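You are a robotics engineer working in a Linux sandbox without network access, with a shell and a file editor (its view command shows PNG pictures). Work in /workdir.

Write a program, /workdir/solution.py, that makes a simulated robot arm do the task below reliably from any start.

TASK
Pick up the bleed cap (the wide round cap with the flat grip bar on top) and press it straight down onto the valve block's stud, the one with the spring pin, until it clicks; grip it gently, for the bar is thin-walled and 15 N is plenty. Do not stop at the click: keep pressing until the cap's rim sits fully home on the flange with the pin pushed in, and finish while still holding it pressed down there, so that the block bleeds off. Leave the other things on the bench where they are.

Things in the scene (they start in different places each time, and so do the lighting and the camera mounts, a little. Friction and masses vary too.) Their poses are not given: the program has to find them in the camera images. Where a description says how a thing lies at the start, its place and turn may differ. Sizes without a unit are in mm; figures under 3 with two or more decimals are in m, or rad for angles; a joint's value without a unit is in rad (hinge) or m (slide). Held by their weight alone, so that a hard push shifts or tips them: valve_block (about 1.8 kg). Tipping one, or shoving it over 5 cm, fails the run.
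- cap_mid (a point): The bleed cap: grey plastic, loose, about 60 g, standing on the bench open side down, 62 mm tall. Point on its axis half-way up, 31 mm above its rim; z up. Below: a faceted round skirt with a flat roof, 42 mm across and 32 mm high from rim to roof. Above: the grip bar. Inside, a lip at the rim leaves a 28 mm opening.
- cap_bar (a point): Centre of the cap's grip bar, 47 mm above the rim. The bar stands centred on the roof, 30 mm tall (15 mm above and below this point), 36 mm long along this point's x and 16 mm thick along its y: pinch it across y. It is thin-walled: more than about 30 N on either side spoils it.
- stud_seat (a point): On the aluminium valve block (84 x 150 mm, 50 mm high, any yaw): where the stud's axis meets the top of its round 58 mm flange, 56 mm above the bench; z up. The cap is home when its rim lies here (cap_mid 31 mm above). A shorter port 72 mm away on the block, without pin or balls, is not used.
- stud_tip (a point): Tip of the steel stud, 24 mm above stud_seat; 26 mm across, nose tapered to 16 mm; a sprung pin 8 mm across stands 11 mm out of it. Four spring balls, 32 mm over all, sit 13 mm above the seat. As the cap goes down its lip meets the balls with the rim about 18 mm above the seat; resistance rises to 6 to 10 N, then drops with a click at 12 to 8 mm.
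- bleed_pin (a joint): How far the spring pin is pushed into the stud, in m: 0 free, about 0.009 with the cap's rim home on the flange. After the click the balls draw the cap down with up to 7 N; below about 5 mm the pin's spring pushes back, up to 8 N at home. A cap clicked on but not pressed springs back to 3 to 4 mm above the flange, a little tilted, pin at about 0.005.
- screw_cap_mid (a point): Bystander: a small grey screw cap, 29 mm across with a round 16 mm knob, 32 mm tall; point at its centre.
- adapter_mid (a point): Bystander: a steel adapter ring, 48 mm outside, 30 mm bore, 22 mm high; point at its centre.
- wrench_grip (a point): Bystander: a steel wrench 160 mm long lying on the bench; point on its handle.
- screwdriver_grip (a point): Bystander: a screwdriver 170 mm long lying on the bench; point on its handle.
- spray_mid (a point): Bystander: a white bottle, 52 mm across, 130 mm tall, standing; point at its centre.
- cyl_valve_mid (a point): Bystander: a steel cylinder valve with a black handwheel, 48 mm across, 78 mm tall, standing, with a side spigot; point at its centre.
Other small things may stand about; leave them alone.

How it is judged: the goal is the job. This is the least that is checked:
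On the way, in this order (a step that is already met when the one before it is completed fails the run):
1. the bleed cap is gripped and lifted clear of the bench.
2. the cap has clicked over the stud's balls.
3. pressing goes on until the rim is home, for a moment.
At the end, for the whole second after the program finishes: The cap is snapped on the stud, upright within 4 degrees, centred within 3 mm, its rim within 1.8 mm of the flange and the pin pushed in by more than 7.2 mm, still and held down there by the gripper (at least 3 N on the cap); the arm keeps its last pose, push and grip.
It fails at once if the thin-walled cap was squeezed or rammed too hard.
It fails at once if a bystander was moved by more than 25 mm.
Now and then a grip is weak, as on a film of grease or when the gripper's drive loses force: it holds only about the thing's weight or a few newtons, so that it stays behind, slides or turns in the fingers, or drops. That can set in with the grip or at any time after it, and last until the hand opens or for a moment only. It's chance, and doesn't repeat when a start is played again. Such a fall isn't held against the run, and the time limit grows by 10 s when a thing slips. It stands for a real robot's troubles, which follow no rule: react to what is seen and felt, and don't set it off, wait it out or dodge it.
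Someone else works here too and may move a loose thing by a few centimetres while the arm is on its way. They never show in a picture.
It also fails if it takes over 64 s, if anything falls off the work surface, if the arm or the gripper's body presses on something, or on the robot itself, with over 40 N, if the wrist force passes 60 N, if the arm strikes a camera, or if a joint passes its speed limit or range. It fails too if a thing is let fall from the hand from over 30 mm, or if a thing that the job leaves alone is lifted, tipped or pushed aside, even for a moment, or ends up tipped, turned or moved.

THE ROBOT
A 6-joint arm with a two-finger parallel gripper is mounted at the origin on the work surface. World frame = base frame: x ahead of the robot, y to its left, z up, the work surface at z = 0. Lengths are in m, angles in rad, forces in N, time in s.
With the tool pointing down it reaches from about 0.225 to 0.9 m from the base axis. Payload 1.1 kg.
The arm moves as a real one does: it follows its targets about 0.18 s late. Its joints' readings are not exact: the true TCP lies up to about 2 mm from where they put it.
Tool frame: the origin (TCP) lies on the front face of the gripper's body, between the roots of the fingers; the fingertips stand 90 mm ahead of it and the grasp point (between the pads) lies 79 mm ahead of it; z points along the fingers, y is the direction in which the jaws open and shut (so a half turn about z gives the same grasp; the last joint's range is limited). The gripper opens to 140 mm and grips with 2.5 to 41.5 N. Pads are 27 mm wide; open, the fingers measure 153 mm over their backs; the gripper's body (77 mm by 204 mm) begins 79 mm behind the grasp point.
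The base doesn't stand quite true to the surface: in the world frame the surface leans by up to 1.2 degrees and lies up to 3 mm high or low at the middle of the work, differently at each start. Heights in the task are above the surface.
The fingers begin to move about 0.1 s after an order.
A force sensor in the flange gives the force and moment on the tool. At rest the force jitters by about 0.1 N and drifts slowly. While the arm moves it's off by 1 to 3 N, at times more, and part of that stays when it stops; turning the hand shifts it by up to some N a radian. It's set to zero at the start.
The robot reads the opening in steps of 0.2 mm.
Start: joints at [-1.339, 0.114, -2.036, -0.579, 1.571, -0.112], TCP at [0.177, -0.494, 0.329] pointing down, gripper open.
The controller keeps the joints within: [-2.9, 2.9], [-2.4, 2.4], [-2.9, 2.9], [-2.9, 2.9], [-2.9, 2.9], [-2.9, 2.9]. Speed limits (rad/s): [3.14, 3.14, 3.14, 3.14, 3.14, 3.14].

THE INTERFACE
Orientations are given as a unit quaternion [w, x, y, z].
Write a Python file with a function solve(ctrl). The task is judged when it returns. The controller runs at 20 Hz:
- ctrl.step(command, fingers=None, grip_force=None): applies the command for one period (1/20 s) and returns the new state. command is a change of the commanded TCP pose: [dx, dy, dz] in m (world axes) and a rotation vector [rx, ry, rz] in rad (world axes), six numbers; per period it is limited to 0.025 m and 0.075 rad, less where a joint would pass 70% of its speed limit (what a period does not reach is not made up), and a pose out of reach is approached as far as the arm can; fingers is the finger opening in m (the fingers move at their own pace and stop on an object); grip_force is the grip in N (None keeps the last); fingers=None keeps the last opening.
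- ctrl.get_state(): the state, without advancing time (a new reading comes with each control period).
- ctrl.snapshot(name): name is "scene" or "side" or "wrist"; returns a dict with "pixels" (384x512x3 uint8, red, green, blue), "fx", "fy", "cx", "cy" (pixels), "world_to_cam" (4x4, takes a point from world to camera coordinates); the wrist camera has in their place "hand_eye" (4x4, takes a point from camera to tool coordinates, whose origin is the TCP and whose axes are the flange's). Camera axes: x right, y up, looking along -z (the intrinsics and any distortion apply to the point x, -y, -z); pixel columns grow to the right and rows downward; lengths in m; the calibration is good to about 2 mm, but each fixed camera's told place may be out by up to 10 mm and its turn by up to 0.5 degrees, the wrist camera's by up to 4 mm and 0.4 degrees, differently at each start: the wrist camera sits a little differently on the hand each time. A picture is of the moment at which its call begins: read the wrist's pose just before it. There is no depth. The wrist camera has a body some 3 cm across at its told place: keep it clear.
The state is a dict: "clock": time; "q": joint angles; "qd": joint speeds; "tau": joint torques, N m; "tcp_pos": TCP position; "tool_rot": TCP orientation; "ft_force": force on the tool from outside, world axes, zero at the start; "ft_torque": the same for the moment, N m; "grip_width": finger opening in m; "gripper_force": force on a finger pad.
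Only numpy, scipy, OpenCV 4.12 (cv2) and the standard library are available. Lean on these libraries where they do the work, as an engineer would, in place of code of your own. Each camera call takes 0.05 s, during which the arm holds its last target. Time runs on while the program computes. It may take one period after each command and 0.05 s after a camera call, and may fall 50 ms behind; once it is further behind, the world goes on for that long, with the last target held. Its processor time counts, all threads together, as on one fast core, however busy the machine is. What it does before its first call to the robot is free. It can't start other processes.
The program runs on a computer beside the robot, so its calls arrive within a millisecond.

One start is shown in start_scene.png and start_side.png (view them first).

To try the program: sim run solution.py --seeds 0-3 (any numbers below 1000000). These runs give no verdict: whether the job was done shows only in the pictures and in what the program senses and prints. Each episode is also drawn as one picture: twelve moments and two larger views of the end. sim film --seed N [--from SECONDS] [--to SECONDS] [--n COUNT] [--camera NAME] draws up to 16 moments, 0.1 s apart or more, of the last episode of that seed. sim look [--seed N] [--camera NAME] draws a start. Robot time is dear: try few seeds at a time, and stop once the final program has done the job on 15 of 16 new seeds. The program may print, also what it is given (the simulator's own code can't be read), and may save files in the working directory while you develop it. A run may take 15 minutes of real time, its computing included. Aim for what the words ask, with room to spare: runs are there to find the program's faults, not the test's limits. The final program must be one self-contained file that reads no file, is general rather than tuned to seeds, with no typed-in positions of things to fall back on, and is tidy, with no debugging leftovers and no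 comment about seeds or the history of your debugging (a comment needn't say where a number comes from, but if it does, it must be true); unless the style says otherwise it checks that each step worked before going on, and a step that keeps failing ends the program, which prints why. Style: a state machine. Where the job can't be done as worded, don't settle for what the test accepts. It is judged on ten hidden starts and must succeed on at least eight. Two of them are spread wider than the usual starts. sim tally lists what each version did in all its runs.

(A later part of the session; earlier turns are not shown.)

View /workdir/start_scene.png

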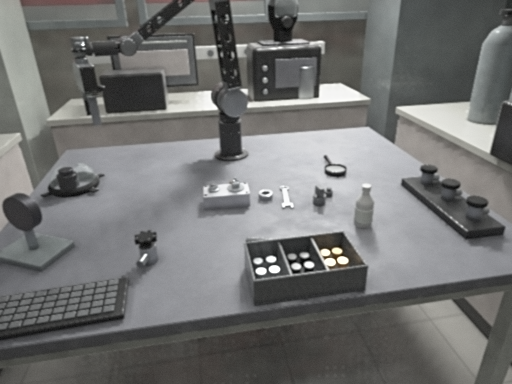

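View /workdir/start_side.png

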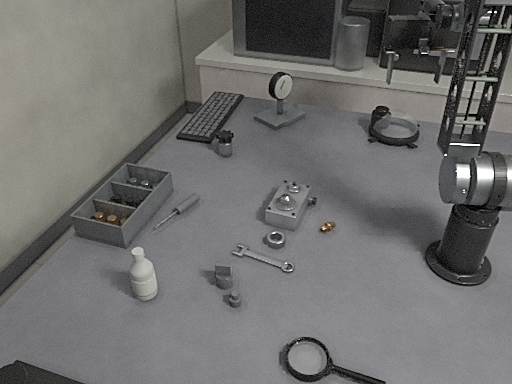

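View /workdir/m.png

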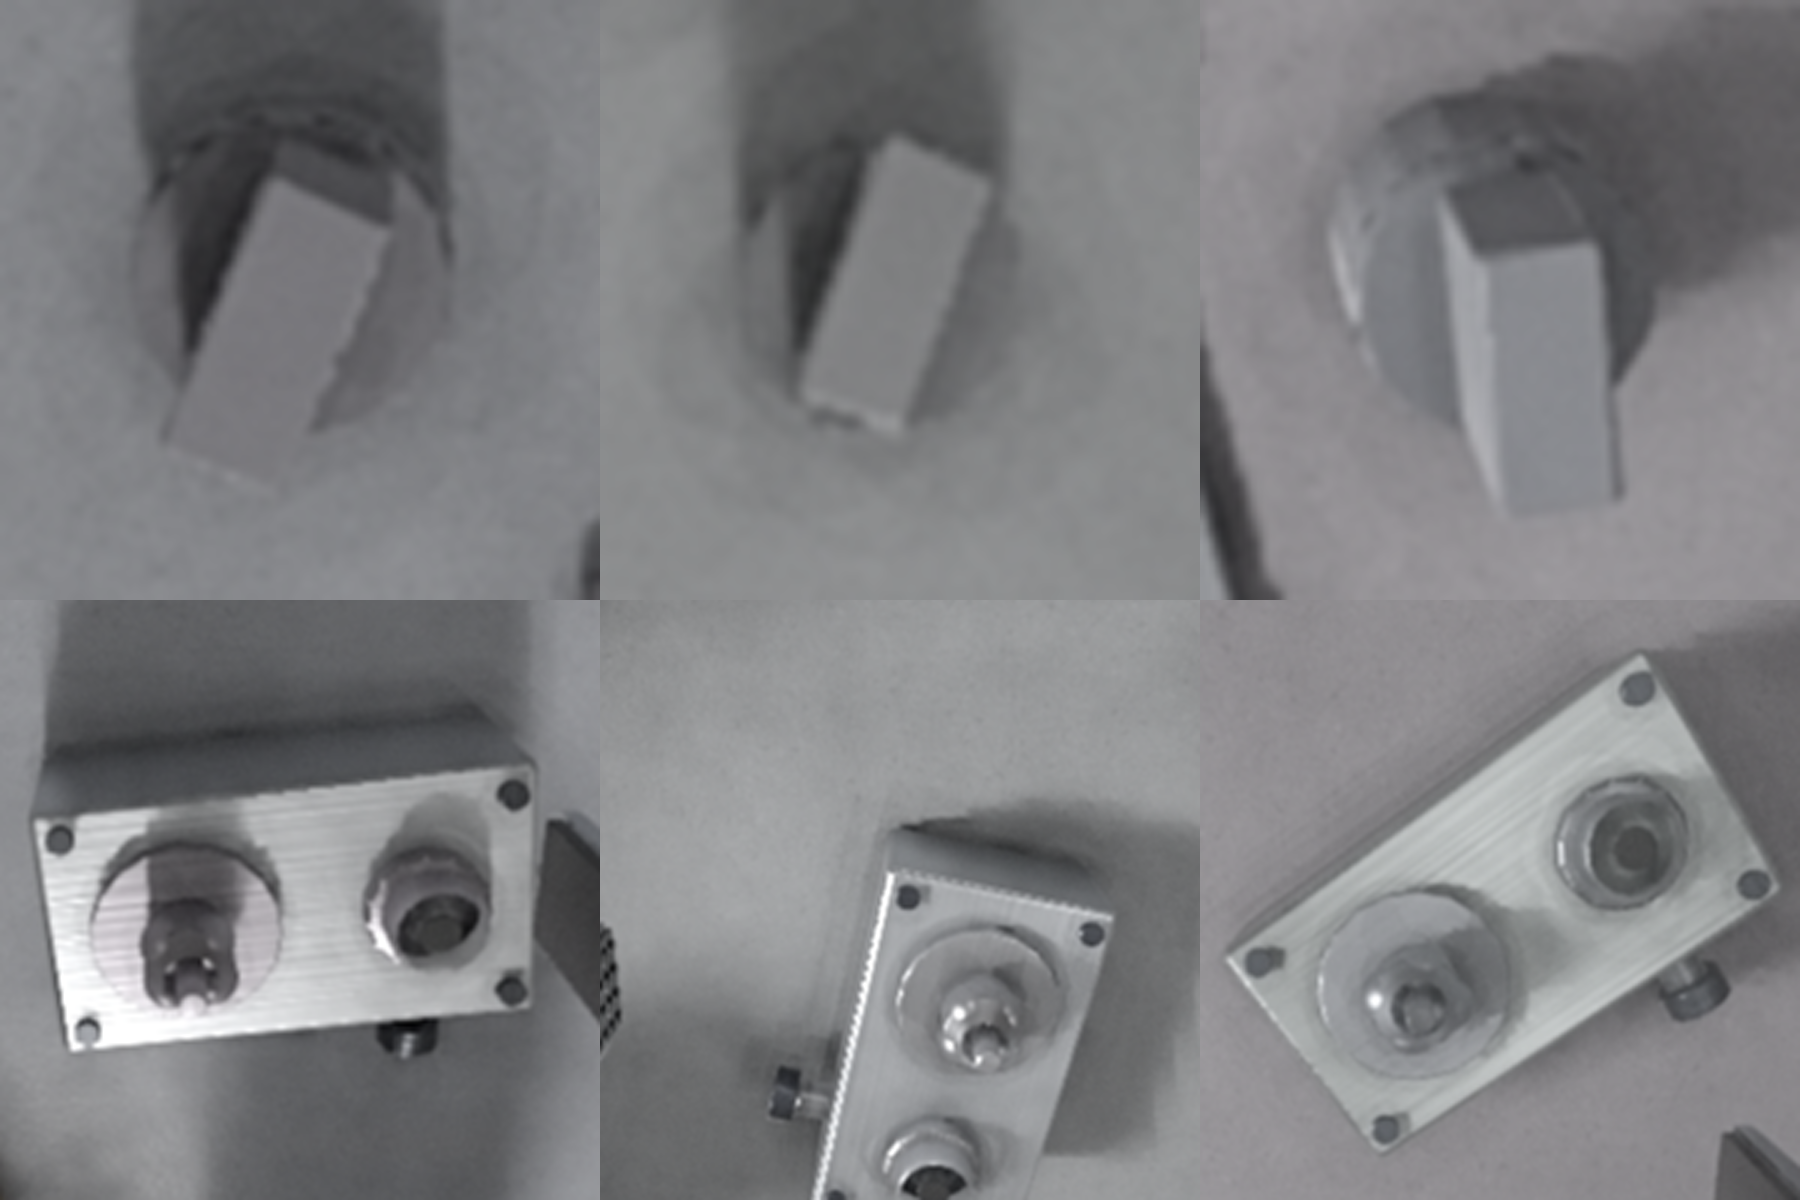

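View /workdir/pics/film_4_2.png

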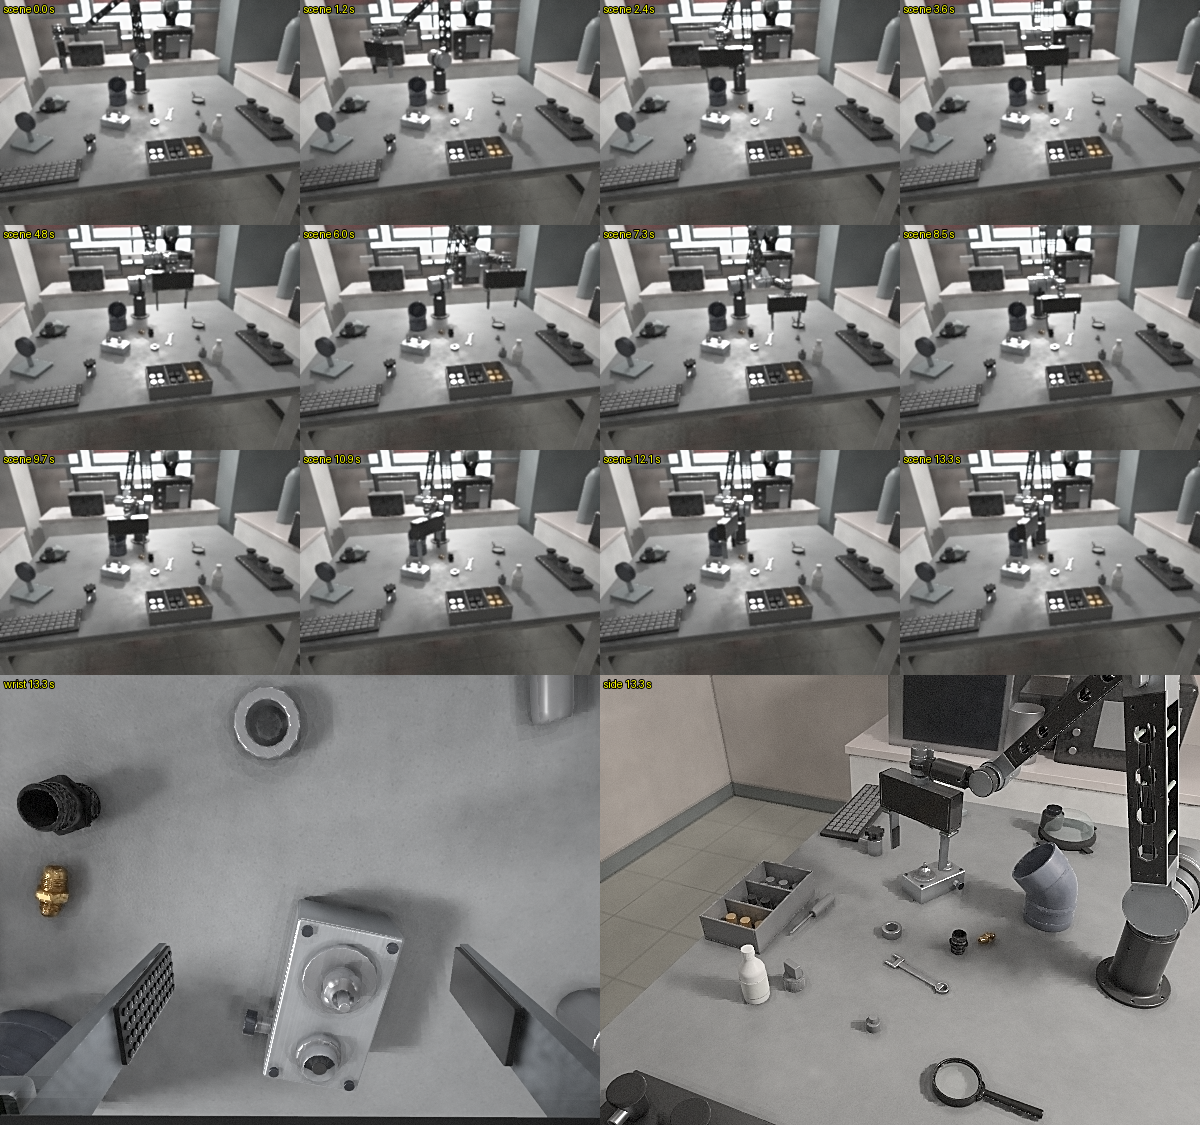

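```bash
cd /workdir; cat > dev/u.py <<'E'
import pickle,cv2,numpy as np
from scipy.spatial.transform import Rotation as Rot
np.set_printoptions(precision=4,suppress=True,linewidth=160)
def T_of(s):
    T=np.eye(4);q=s['tool_rot'];T[:3,:3]=Rot.from_quat([q[1],q[2],q[3],q[0]]).as_matrix();T[:3,3]=s['tcp_pos'];return T
def P_of(s,sn):
    K=np.array([[sn['fx'],0,sn['cx']],[0,sn['fy'],sn['cy']],[0,0,1]])
    W=sn['world_to_cam'] if 'world_to_cam' in sn else np.linalg.inv(T_of(s)@sn['hand_eye'])
    return K@np.diag([1,-1,-1.])@W[:3]
E
python3 -c "
import sys;sys.path.insert(0,'dev')
from u import *
A=[pickle.load(open(f'dev/d1_{k}.pkl','rb'))[0] for k in range(3)]
R=[]
for k in range(3):
    n,s,sn=A[k][2];print(sn['hand_eye'][:3].ravel(),sn['fx'],sn['cx'],sn['cy'])
    im=sn['pixels'][200:,:,::-1]
    R.append(cv2.resize(np.hstack([im[:,:170],im[:,342:]]),None,fx=4,fy=4,interpolation=cv2.INTER_CUBIC))
cv2.imwrite('m.png',(255*(np.vstack(R[::2])/255)**.7).astype('u1'))
n,s,sn=A[2][7];P=P_of(s,sn)
H=np.c_[P[:,0],P[:,1],P[:,2]*.05+P[:,3]]@np.array([[0,-.0002,.65],[-.0002,0,0],[0,0,1]])
cv2.imwrite('m2.png',cv2.warpPerspective(sn['pixels'][...,::-1],H,(1200,1000),flags=cv2.WARP_INVERSE_MAP|cv2.INTER_CUBIC))
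"
```

View /workdir/m.png

View /workdir/m2.png

```text
[ 0.0005  0.9576  0.2882  0.0852  1.     -0.0003 -0.0009 -0.0071 -0.0008  0.2882 -0.9576 -0.0835] 326.42859051042046 252.8266907147633 191.93657282689122
[ 0.0005  0.9576  0.2882  0.0852  1.     -0.0003 -0.0009 -0.0071 -0.0008  0.2882 -0.9576 -0.0835] 326.42859051042046 252.8266907147633 191.93657282689122
[ 0.0005  0.9576  0.2882  0.0852  1.     -0.0003 -0.0009 -0.0071 -0.0008  0.2882 -0.9576 -0.0835] 326.42859051042046 252.8266907147633 191.93657282689122
```

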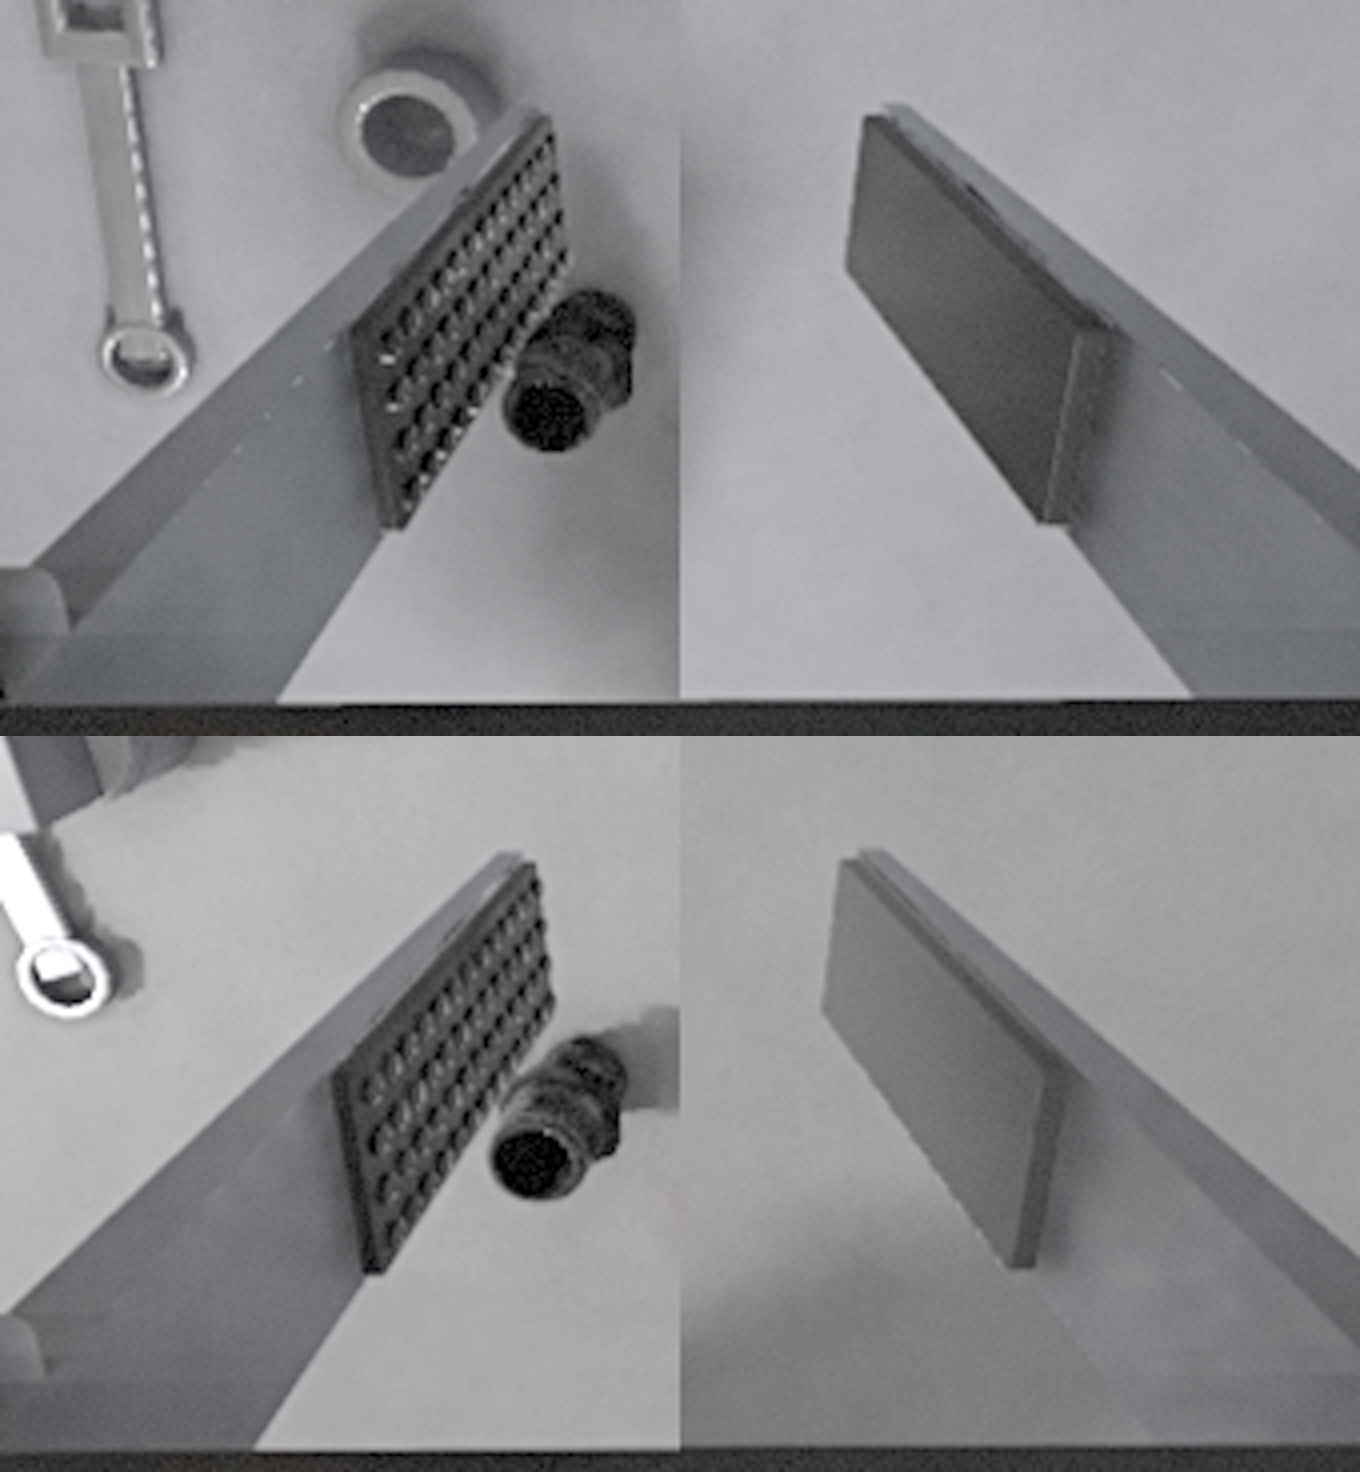

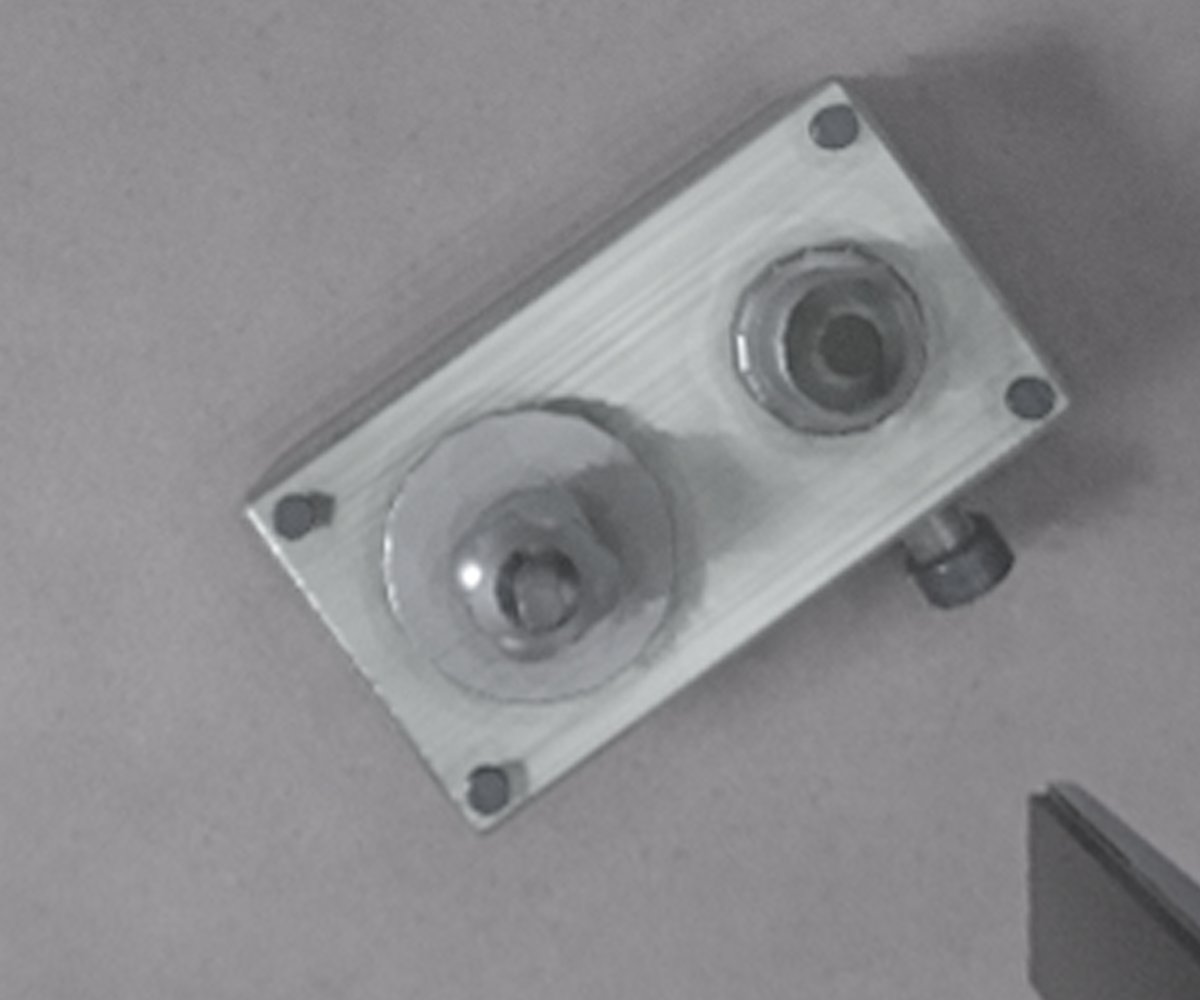

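```bash
cd /workdir; cat > dev/vis.py <<'E'
import cv2
import numpy as np
from scipy.ndimage import maximum_filter
from scipy.optimize import least_squares
from scipy.spatial.transform import Rotation

cv2.setNumThreads(1)
MM = 1e-3
UP = np.array([0.0, 0.0, 1.0])


# ---------------------------------------------------------------- geometry

def pose(position=(0, 0, 0), rotvec=(0, 0, 0)):
    T = np.eye(4)
    T[:3, :3] = Rotation.from_rotvec(rotvec).as_matrix()
    T[:3, 3] = position
    return T


def apply(T, points):
    return np.asarray(points) @ T[:3, :3].T + T[:3, 3]


def unit(v):
    return v / (np.linalg.norm(v, axis=-1, keepdims=True) + 1e-12)


def heading(v):
    return np.arctan2(v[1], v[0])


def tool_pose(state):
    return pose(state["tcp_pos"], Rotation.from_quat(state["tool_rot"], scalar_first=True).as_rotvec())


# Shapes are given in mm and kept in m. An edge is an array of samples (point,
# tangent); a solid is a convex body given by its planes (normal, offset).

def segment(a, b, spacing=2.0):
    a, b = np.array(a, float), np.array(b, float)
    n = max(2, int(np.linalg.norm(b - a) / spacing))
    s = (np.arange(n)[:, None] + 1) / (n + 1)
    return np.hstack([(a + s * (b - a)) * MM, np.tile(unit(b - a), (n, 1))])


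def circle(x, y, z, r, spacing=2.0):
    a = np.linspace(0, 2 * np.pi, int(2 * np.pi * r / spacing), endpoint=False)
    c, s, o = np.cos(a), np.sin(a), np.zeros_like(a)
    return np.c_[(x + r * c) * MM, (y + r * s) * MM, (z + o) * MM, -s, c, o]


def corners(hx, hy):
    return [(hx, hy), (-hx, hy), (-hx, -hy), (hx, -hy)]


def rectangle(hx, hy, z, spacing=2.0):
    c = corners(hx, hy)
    return np.vstack([segment((*c[i - 1], z), (*c[i], z), spacing) for i in range(4)])


def box(low, high):
    return np.c_[np.vstack([np.eye(3), -np.eye(3)]), np.r_[high, -np.array(low)] * MM]


def cylinder(x, y, r, z0, z1):
    a = np.linspace(0, 2 * np.pi, 16, endpoint=False)
    c, s = np.cos(a), np.sin(a)
    return np.vstack([np.c_[c, s, 0 * a, (r + x * c + y * s) * MM], [0, 0, 1, z1 * MM], [0, 0, -1, -z0 * MM]])


def hidden(eye, points, solids):
    """Which points have one of the solids between them and the eye."""
    out = np.zeros(len(points), bool)
    for planes in solids:
        rate = (points - eye) @ planes[:, :3].T
        rate[np.abs(rate) < 1e-12] = 1e-12
        t = (planes[:, 3] - planes[:, :3] @ eye) / rate
        enter = np.where(rate < 0, t, 0).max(axis=1)
        leave = np.where(rate > 0, t, 1).min(axis=1)
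        out |= np.maximum(enter, 0) < np.minimum(leave, 1)
    return out


class Model:
    """The edges of a thing, and the solids that can hide them."""

    def __init__(self, edges, solids=(), skirt=None):
        self.edges, self.solids, self.skirt = np.vstack(edges), solids, skirt

    def visible(self, eye):
        edges = self.edges
        if self.skirt:
            r, height = self.skirt
            spread = np.arccos(min(1.0, r * MM / max(np.hypot(*eye[:2]), 1e-6)))
            for a in heading(eye) + np.array([spread, -spread]):
                x, y = r * np.cos(a), r * np.sin(a)
                edges = np.vstack([edges, segment((x, y, 0), (x, y, height), 3)])
        return edges[~hidden(eye, edges[:, :3], self.solids)]


CAP_R, CAP_ROOF, CAP_TOP = 21.0, 32.0, 62.0
CAP = Model(
    [rectangle(18, 8, CAP_TOP, 1.2), rectangle(18, 8, CAP_ROOF, 3), circle(0, 0, CAP_ROOF, CAP_R),
     circle(0, 0, 0, CAP_R, 3)] + [segment((*c, CAP_ROOF), (*c, CAP_TOP), 3) for c in corners(18, 8)],
    [box((-17.8, -7.8, 30), (17.8, 7.8, CAP_TOP - 0.2)), cylinder(0, 0, CAP_R - 0.6, 0.2, CAP_ROOF - 0.2)],
    skirt=(CAP_R, CAP_ROOF))

STUD_X, PORT_X = -32.0, 40.0
def make_block(hx=73,hy=40,sx=66,sy=33,sz=53,sr=4.5,STUD_X=-32,fr=29,PORT_X=40,pr=19,pz=55):
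  return Model(
    [rectangle(hx, hy, 50, 4), circle(STUD_X, 0, 56, fr), circle(PORT_X, 0, pz, pr, 3)]
    + [circle(*c, sz, sr, 1.5) for c in corners(sx, sy)],
    [cylinder(STUD_X, 0, 16, 56, 80), cylinder(STUD_X, 0, 5, 80, 91), cylinder(PORT_X, 0, 14, 56, 72),
     cylinder(STUD_X, 0, 28, 50, 55.8)])
BLOCK=make_block()


def hand_solids(width):
    """The fingers and the gripper's body in the tool frame, with a margin."""
    w = width / MM / 2
    return [box((-16, w - 1.5, -5), (16, w + 10, 92)), box((-16, -w - 10, -5), (16, 1.5 - w, 92)),
            box((-42, -105, -70), (42, 105, 2))]


# ------------------------------------------------------------------ vision

class View:
    """One picture, with the pose of the camera that took it."""

    def __init__(self, shot, state, mount_fix):
        self.tool = tool_pose(state)
        self.width = state["grip_width"]
        if "hand_eye" in shot:
            camera = self.tool @ mount_fix @ shot["hand_eye"]
        else:
            camera = np.linalg.inv(shot["world_to_cam"])
        K = np.array([[shot["fx"], 0, shot["cx"]], [0, shot["fy"], shot["cy"]], [0, 0, 1]])
        self.P = K @ np.diag([1.0, -1.0, -1.0]) @ np.linalg.inv(camera)[:3]
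        self.eye = camera[:3, 3]
        self.rgb = shot["pixels"]
        self.image = cv2.GaussianBlur(self.rgb.astype(np.float32), (0, 0), 0.6)
        self.gx = cv2.Scharr(self.image, cv2.CV_32F, 1, 0, scale=1 / 32)
        self.gy = cv2.Scharr(self.image, cv2.CV_32F, 0, 1, scale=1 / 32)

    def project(self, points):
        h = points @ self.P[:, :3].T + self.P[:, 3]
        return h[..., :2] / np.maximum(h[..., 2:], 1e-6)

    def sees(self, points, past_hand=True):
        uv = self.project(points)
        ok = ((uv > 3) & (uv < np.array(self.rgb.shape[1::-1]) - 4)).all(axis=1)
        if past_hand:
            to_tool = np.linalg.inv(self.tool)
            ok &= ~hidden(apply(to_tool, self.eye), apply(to_tool, points), hand_solids(self.width))
        return ok

    @staticmethod
    def sample(image, uv):
        return cv2.remap(image, uv.astype(np.float32), None, cv2.INTER_LINEAR, borderMode=cv2.BORDER_REPLICATE)

    def edges(self, model, T, past_hand=True):
        """The model's samples that show at pose T: points, pixels, normals in the picture."""
        e = model.visible(apply(np.linalg.inv(T), self.eye))
        e = e[self.sees(apply(T, e[:, :3]), past_hand)]
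        uv = self.project(apply(T, e[:, :3]))
        t = unit(self.project(apply(T, e[:, :3] + MM * e[:, 3:])) - uv)
        return e[:, :3], uv, np.c_[-t[:, 1], t[:, 0]]

    def strength(self, uv, normal, offsets):
        """Squared gradient across and along each edge, at offsets across it."""
        at = uv[:, None] + offsets[None, :, None] * normal[:, None]
        gx, gy = self.sample(self.gx, at), self.sample(self.gy, at)
        nx, ny = normal[:, 0, None, None], normal[:, 1, None, None]
        return ((gx * nx + gy * ny) ** 2).mean(axis=2), ((gy * nx - gx * ny) ** 2).mean(axis=2)

    def support(self, model, T, past_hand=True):
        """How well the picture bears out the model's edges: 0 by chance, 1 at best."""
        _, uv, normal = self.edges(model, T, past_hand)
        if len(uv) < 25:
            return 0.0
        across, along = self.strength(uv, normal, np.array([0.0]))
        return float(np.mean((across - along) / (across + along + EDGE_NOISE ** 2)))

    def edge_field(self, z, origin, cell, shape):
        """Edge directions (as doubled angles) on a level grid at height z."""
        H = np.c_[self.P[:, :2] * cell, self.P @ [*origin, z, 1]]
        flags = cv2.WARP_INVERSE_MAP | cv2.INTER_LINEAR
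        flat = cv2.warpPerspective(self.image.mean(axis=2), H, shape, flags=flags)
        valid = cv2.warpPerspective(self.clear, H, shape, flags=flags)
        valid = cv2.erode(valid, np.ones((3, 3))) > 0.99
        g = cv2.Scharr(flat, cv2.CV_32F, 1, 0, scale=1 / 32) + 1j * cv2.Scharr(flat, cv2.CV_32F, 0, 1, scale=1 / 32)
        return valid * g * g / (np.abs(g) ** 2 + EDGE_NOISE ** 2)

    @property
    def clear(self):
        """1 where the picture is not covered by the hand."""
        mask = np.ones(self.rgb.shape[:2], np.float32)
        for planes in hand_solids(self.width):
            vertices = np.array(np.meshgrid(*zip(-planes[3:, 3], planes[:3, 3]))).reshape(3, -1).T
            uv = self.project(apply(self.tool, vertices)).clip(-1e4, 1e4)
            cv2.fillConvexPoly(mask, cv2.convexHull(uv.astype(np.int32)), 0)
        return mask

EDGE_NOISE=1.5

def nudged(T, x):
    """Pose T shifted by x[:3] and turned by x[3:], along its own axes."""
    return T @ pose(x[:3], x[3:])


def fit(model, views, T0, sigma, reaches=(4, 3, 2, 1.5), past_hand=True):
    """Pull a model onto the edges in the views, from T0, which is trusted to sigma (its own axes)."""
    sigma = np.array(sigma, float)
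    x = np.zeros(6)
    for reach in reaches:
        offsets = np.arange(-reach - 1, reach + 1.01, 0.25)
        matches = []
        for view in views:
            points, uv, normal = view.edges(model, nudged(T0, x * sigma), past_hand)
            if len(points) < 10:
                continue
            across, along = view.strength(uv, normal, offsets)
            g = np.sqrt(np.maximum(across - 0.5 * along, 0))
            peak = (g == maximum_filter(g, (1, 5))) & (np.abs(offsets) <= reach)
            merit = peak * g / (g + 3 * EDGE_NOISE) * np.exp(-0.5 * (offsets / reach) ** 2)
            best = merit.argmax(axis=1)
            matches.append((view, points, uv + offsets[best, None] * normal, normal, np.sqrt(merit.max(axis=1))))
        if not matches:
            break

        def residuals(x):
            T = nudged(T0, x * sigma)
            r = [w * ((view.project(apply(T, p)) - uv) * n).sum(axis=1) for view, p, uv, n, w in matches]
            scale = reach / 3
            r = np.concatenate(r) / scale
            return np.r_[np.sign(r) * np.sqrt(np.log1p(r * r)) * scale, x]

        x = least_squares(residuals, x, method="lm", max_nfev=35).x
    return nudged(T0, x * sigma)


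def search(view, layers, area, cell, turn, count):
    """Best places for an upright thing in an area: its level edges, matched at every place and yaw."""
    (x0, x1), (y0, y1) = area
    shape = int((x1 - x0) / cell), int((y1 - y0) / cell)
    fields = [view.edge_field(edges[0, 2], (x0, y0), cell, shape) for edges in layers]
    half = int(max(np.hypot(*e[:, :2].T).max() for e in layers) / cell) + 3
    yaws = np.arange(0, turn, 2.2 / half)
    scores = np.zeros((len(yaws), *shape[::-1]), np.float32)
    for score, yaw in zip(scores, yaws):
        for edges, field in zip(layers, fields):
            at = (edges[:, 0] + 1j * edges[:, 1]) * np.exp(1j * yaw) / cell
            direction = -((edges[:, 3] + 1j * edges[:, 4]) * np.exp(1j * yaw)) ** 2
            kernel = np.zeros((2 * half + 1,) * 2, np.complex64)
            np.add.at(kernel, (np.rint(at.imag).astype(int) + half, np.rint(at.real).astype(int) + half), direction)
            for part in (np.real, np.imag):
                score += cv2.filter2D(part(field).astype(np.float32), -1, part(kernel).copy(), borderType=cv2.BORDER_CONSTANT)
    best = scores.max(axis=0)
    rows, cols = np.nonzero(best == maximum_filter(best, 7))
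    order = np.argsort(-best[rows, cols])[:count]
    return [pose((x0 + c * cell, y0 + r * cell, 0), yaws[scores[:, r, c].argmax()] * UP)
            for r, c in zip(rows[order], cols[order])]

CAP_LAYERS=[rectangle(18, 8, CAP_TOP, 1.0), circle(0, 0, CAP_ROOF, CAP_R, 2)]
BLOCK_LAYERS=[np.vstack([rectangle(74,41,52,3),circle(STUD_X,0,52,29.5,2),circle(PORT_X,0,52,19,2)])]
E
cat >> dev/u.py <<'E'
def draw(view,model,T,size=400,r=None,past=True):
    _,uv,_=view.edges(model,T,past)
    if len(uv)==0: return np.zeros((size,size,3),'u1')
    c=(uv.min(0)+uv.max(0))/2; r=r or max((uv.max(0)-uv.min(0)).max()*.65,20); k=size/(2*r)
    M=np.array([[k,0,size/2-k*c[0]],[0,k,size/2-k*c[1]]])
    im=cv2.warpAffine(view.rgb[...,::-1].copy(),M,(size,size),flags=cv2.INTER_CUBIC)
    for p in uv*k+M[:,2]: cv2.circle(im,tuple(int(a) for a in np.rint(p*4)),4,(0,0,255),-1,cv2.LINE_AA,2)
    return im
def sheet(ims,n,f='m.png'):
    ims=list(ims)
    while len(ims)%n: ims.append(ims[0]*0)
    cv2.imwrite(f,np.vstack([np.hstack(ims[i:i+n]) for i in range(0,len(ims),n)]))
def txt(im,t): cv2.putText(im,t,(4,18),0,.55,(0,255,255),1,cv2.LINE_AA); return im
E
cat > dev/t1.py <<'E'
from u import *; from vis import *; import time
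I=[];J=[]
for k in range(3):
    D=pickle.load(open(f'd1_{k}.pkl','rb'))[0]
    for i in (2,3,4,5,6,7,8):
        v=View(D[i][2],D[i][1],np.eye(4)); t=time.time()
        c=v.eye; area=((.3,.8),(c[1]-.35,c[1]+.35))
        if i in(3,4,5,6):
            C=search(v,CAP_LAYERS,area,.0015,np.pi,8);t1=time.time()
            F=[fit(CAP,[v],T,[.01,.01,.005,.001,.001,.2],(3,2,1.5)) for T in C]; S=[v.support(CAP,T) for T in F]
            b=np.argmax(S);print(k,i,'cap',np.round(S,2),F[b][:3,3],round(t1-t,2),round(time.time()-t1,2)); I.append(txt(draw(v,CAP,F[b]),f'{k} {i} {S[b]:.2f}'))
        else:
            C=search(v,BLOCK_LAYERS,area,.003,2*np.pi,3);t1=time.time()
            C+=[nudged(T,np.r_[0,0,0,0,0,np.pi]) for T in C]
            F=[fit(BLOCK,[v],T,[.01,.01,.005,.01,.01,.2]) for T in C]; S=[v.support(BLOCK,T) for T in F]
            b=np.argmax(S);print(k,i,'blk',np.round(S,2),F[b][:3,3],F[b][:3,2],round(t1-t,2),round(time.time()-t1,2)); J.append(txt(draw(v,BLOCK,F[b],600),f'{k} {i} {S[b]:.2f}'))
sheet(I,4,'../m.png');sheet(J,3,'../m2.png')
E
cd dev; python3 t1.py
```

View /workdir/m.png

View /workdir/m2.png

```text
0 2 blk [0.81 0.25 0.41 0.66 0.24 0.32] [ 0.4612 -0.1372 -0.0023] [-0.0012 -0.0018  1.    ] 0.3 0.12
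0 3 cap [0.53 0.58 0.37 0.5  0.47 0.28 0.27 0.32] [0.4984 0.0848 0.0013] 0.63 0.13
0 4 cap [0.55 0.27 0.32 0.3  0.28 0.34 0.21 0.28] [ 0.5571  0.2465 -0.0043] 0.63 0.12
0 5 cap [0.57 0.27 0.26 0.21 0.23 0.38 0.32 0.22] [ 0.557   0.2474 -0.0049] 0.64 0.13
0 6 cap [0.69 0.4  0.38 0.68 0.13 0.24 0.27 0.26] [ 0.5585  0.2506 -0.0028] 0.64 0.13
0 7 blk [0.15 0.48 0.07 0.16 0.3  0.05] [ 0.4691 -0.1407 -0.0052] [ 0.0009 -0.0021  1.    ] 0.3 0.13
0 8 blk [0.19 0.23 0.42 0.15 0.16 0.27] [ 0.4327 -0.1065  0.0065] [-0.0001  0.0001  1.    ] 0.3 0.14
1 2 blk [0.7  0.27 0.35 0.68 0.08 0.14] [ 0.503  -0.1885 -0.0048] [-0.0023  0.0085  1.    ] 0.3 0.15
1 3 cap [0.5  0.67 0.44 0.33 0.18 0.46 0.36 0.3 ] [ 0.6495  0.2745 -0.0036] 0.65 0.14
1 4 cap [0.48 0.43 0.36 0.32 0.25 0.41 0.21 0.22] [ 0.646   0.2714 -0.0019] 0.68 0.13
1 5 cap [0.43 0.26 0.2  0.18 0.48 0.45 0.25 0.18] [ 0.6607  0.2603 -0.0051] 0.68 0.14
1 6 cap [0.32 0.33 0.22 0.18 0.34 0.18 0.12 0.13] [ 0.5129  0.1149 -0.0015] 0.67 0.14
1 7 blk [0.61 0.24 0.31 0.45 0.11 0.17] [ 0.5057 -0.1874  0.0005] [ 0.0023 -0.0002  1.    ] 0.3 0.15
1 8 blk [0.09 0.08 0.13 0.13 0.06 0.15] [ 0.3546  0.0012 -0.0036] [ 0.0005 -0.0019  1.    ] 0.31 0.13
2 2 blk [0.81 0.24 0.29 0.68 0.21 0.15] [ 0.5594 -0.1313  0.0017] [-0.0046 -0.0043  1.    ] 0.31 0.15
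2 3 cap [0.39 0.37 0.59 0.32 0.28 0.22 0.29 0.51] [ 0.5057  0.1786 -0.0027] 0.68 0.14
2 4 cap [0.38 0.5  0.4  0.5  0.37 0.38 0.31 0.3 ] [ 0.5056  0.1781 -0.001 ] 0.68 0.14
2 5 cap [0.43 0.4  0.56 0.25 0.4  0.29 0.28 0.35] [ 0.5059  0.1775 -0.0006] 0.68 0.14
2 6 cap [0.47 0.38 0.29 0.27 0.28 0.41 0.2  0.19] [ 0.5924  0.1482 -0.0041] 0.67 0.14
2 7 blk [0.82 0.17 0.33 0.64 0.09 0.18] [ 0.5591 -0.1317  0.0004] [-0.0078  0.0008  1.    ] 0.31 0.14
2 8 blk [0.81 0.3  0.32 0.43 0.13 0.22] [ 0.5567 -0.1354  0.0007] [0.0003 0.0044 1.    ] 0.31 0.15
```

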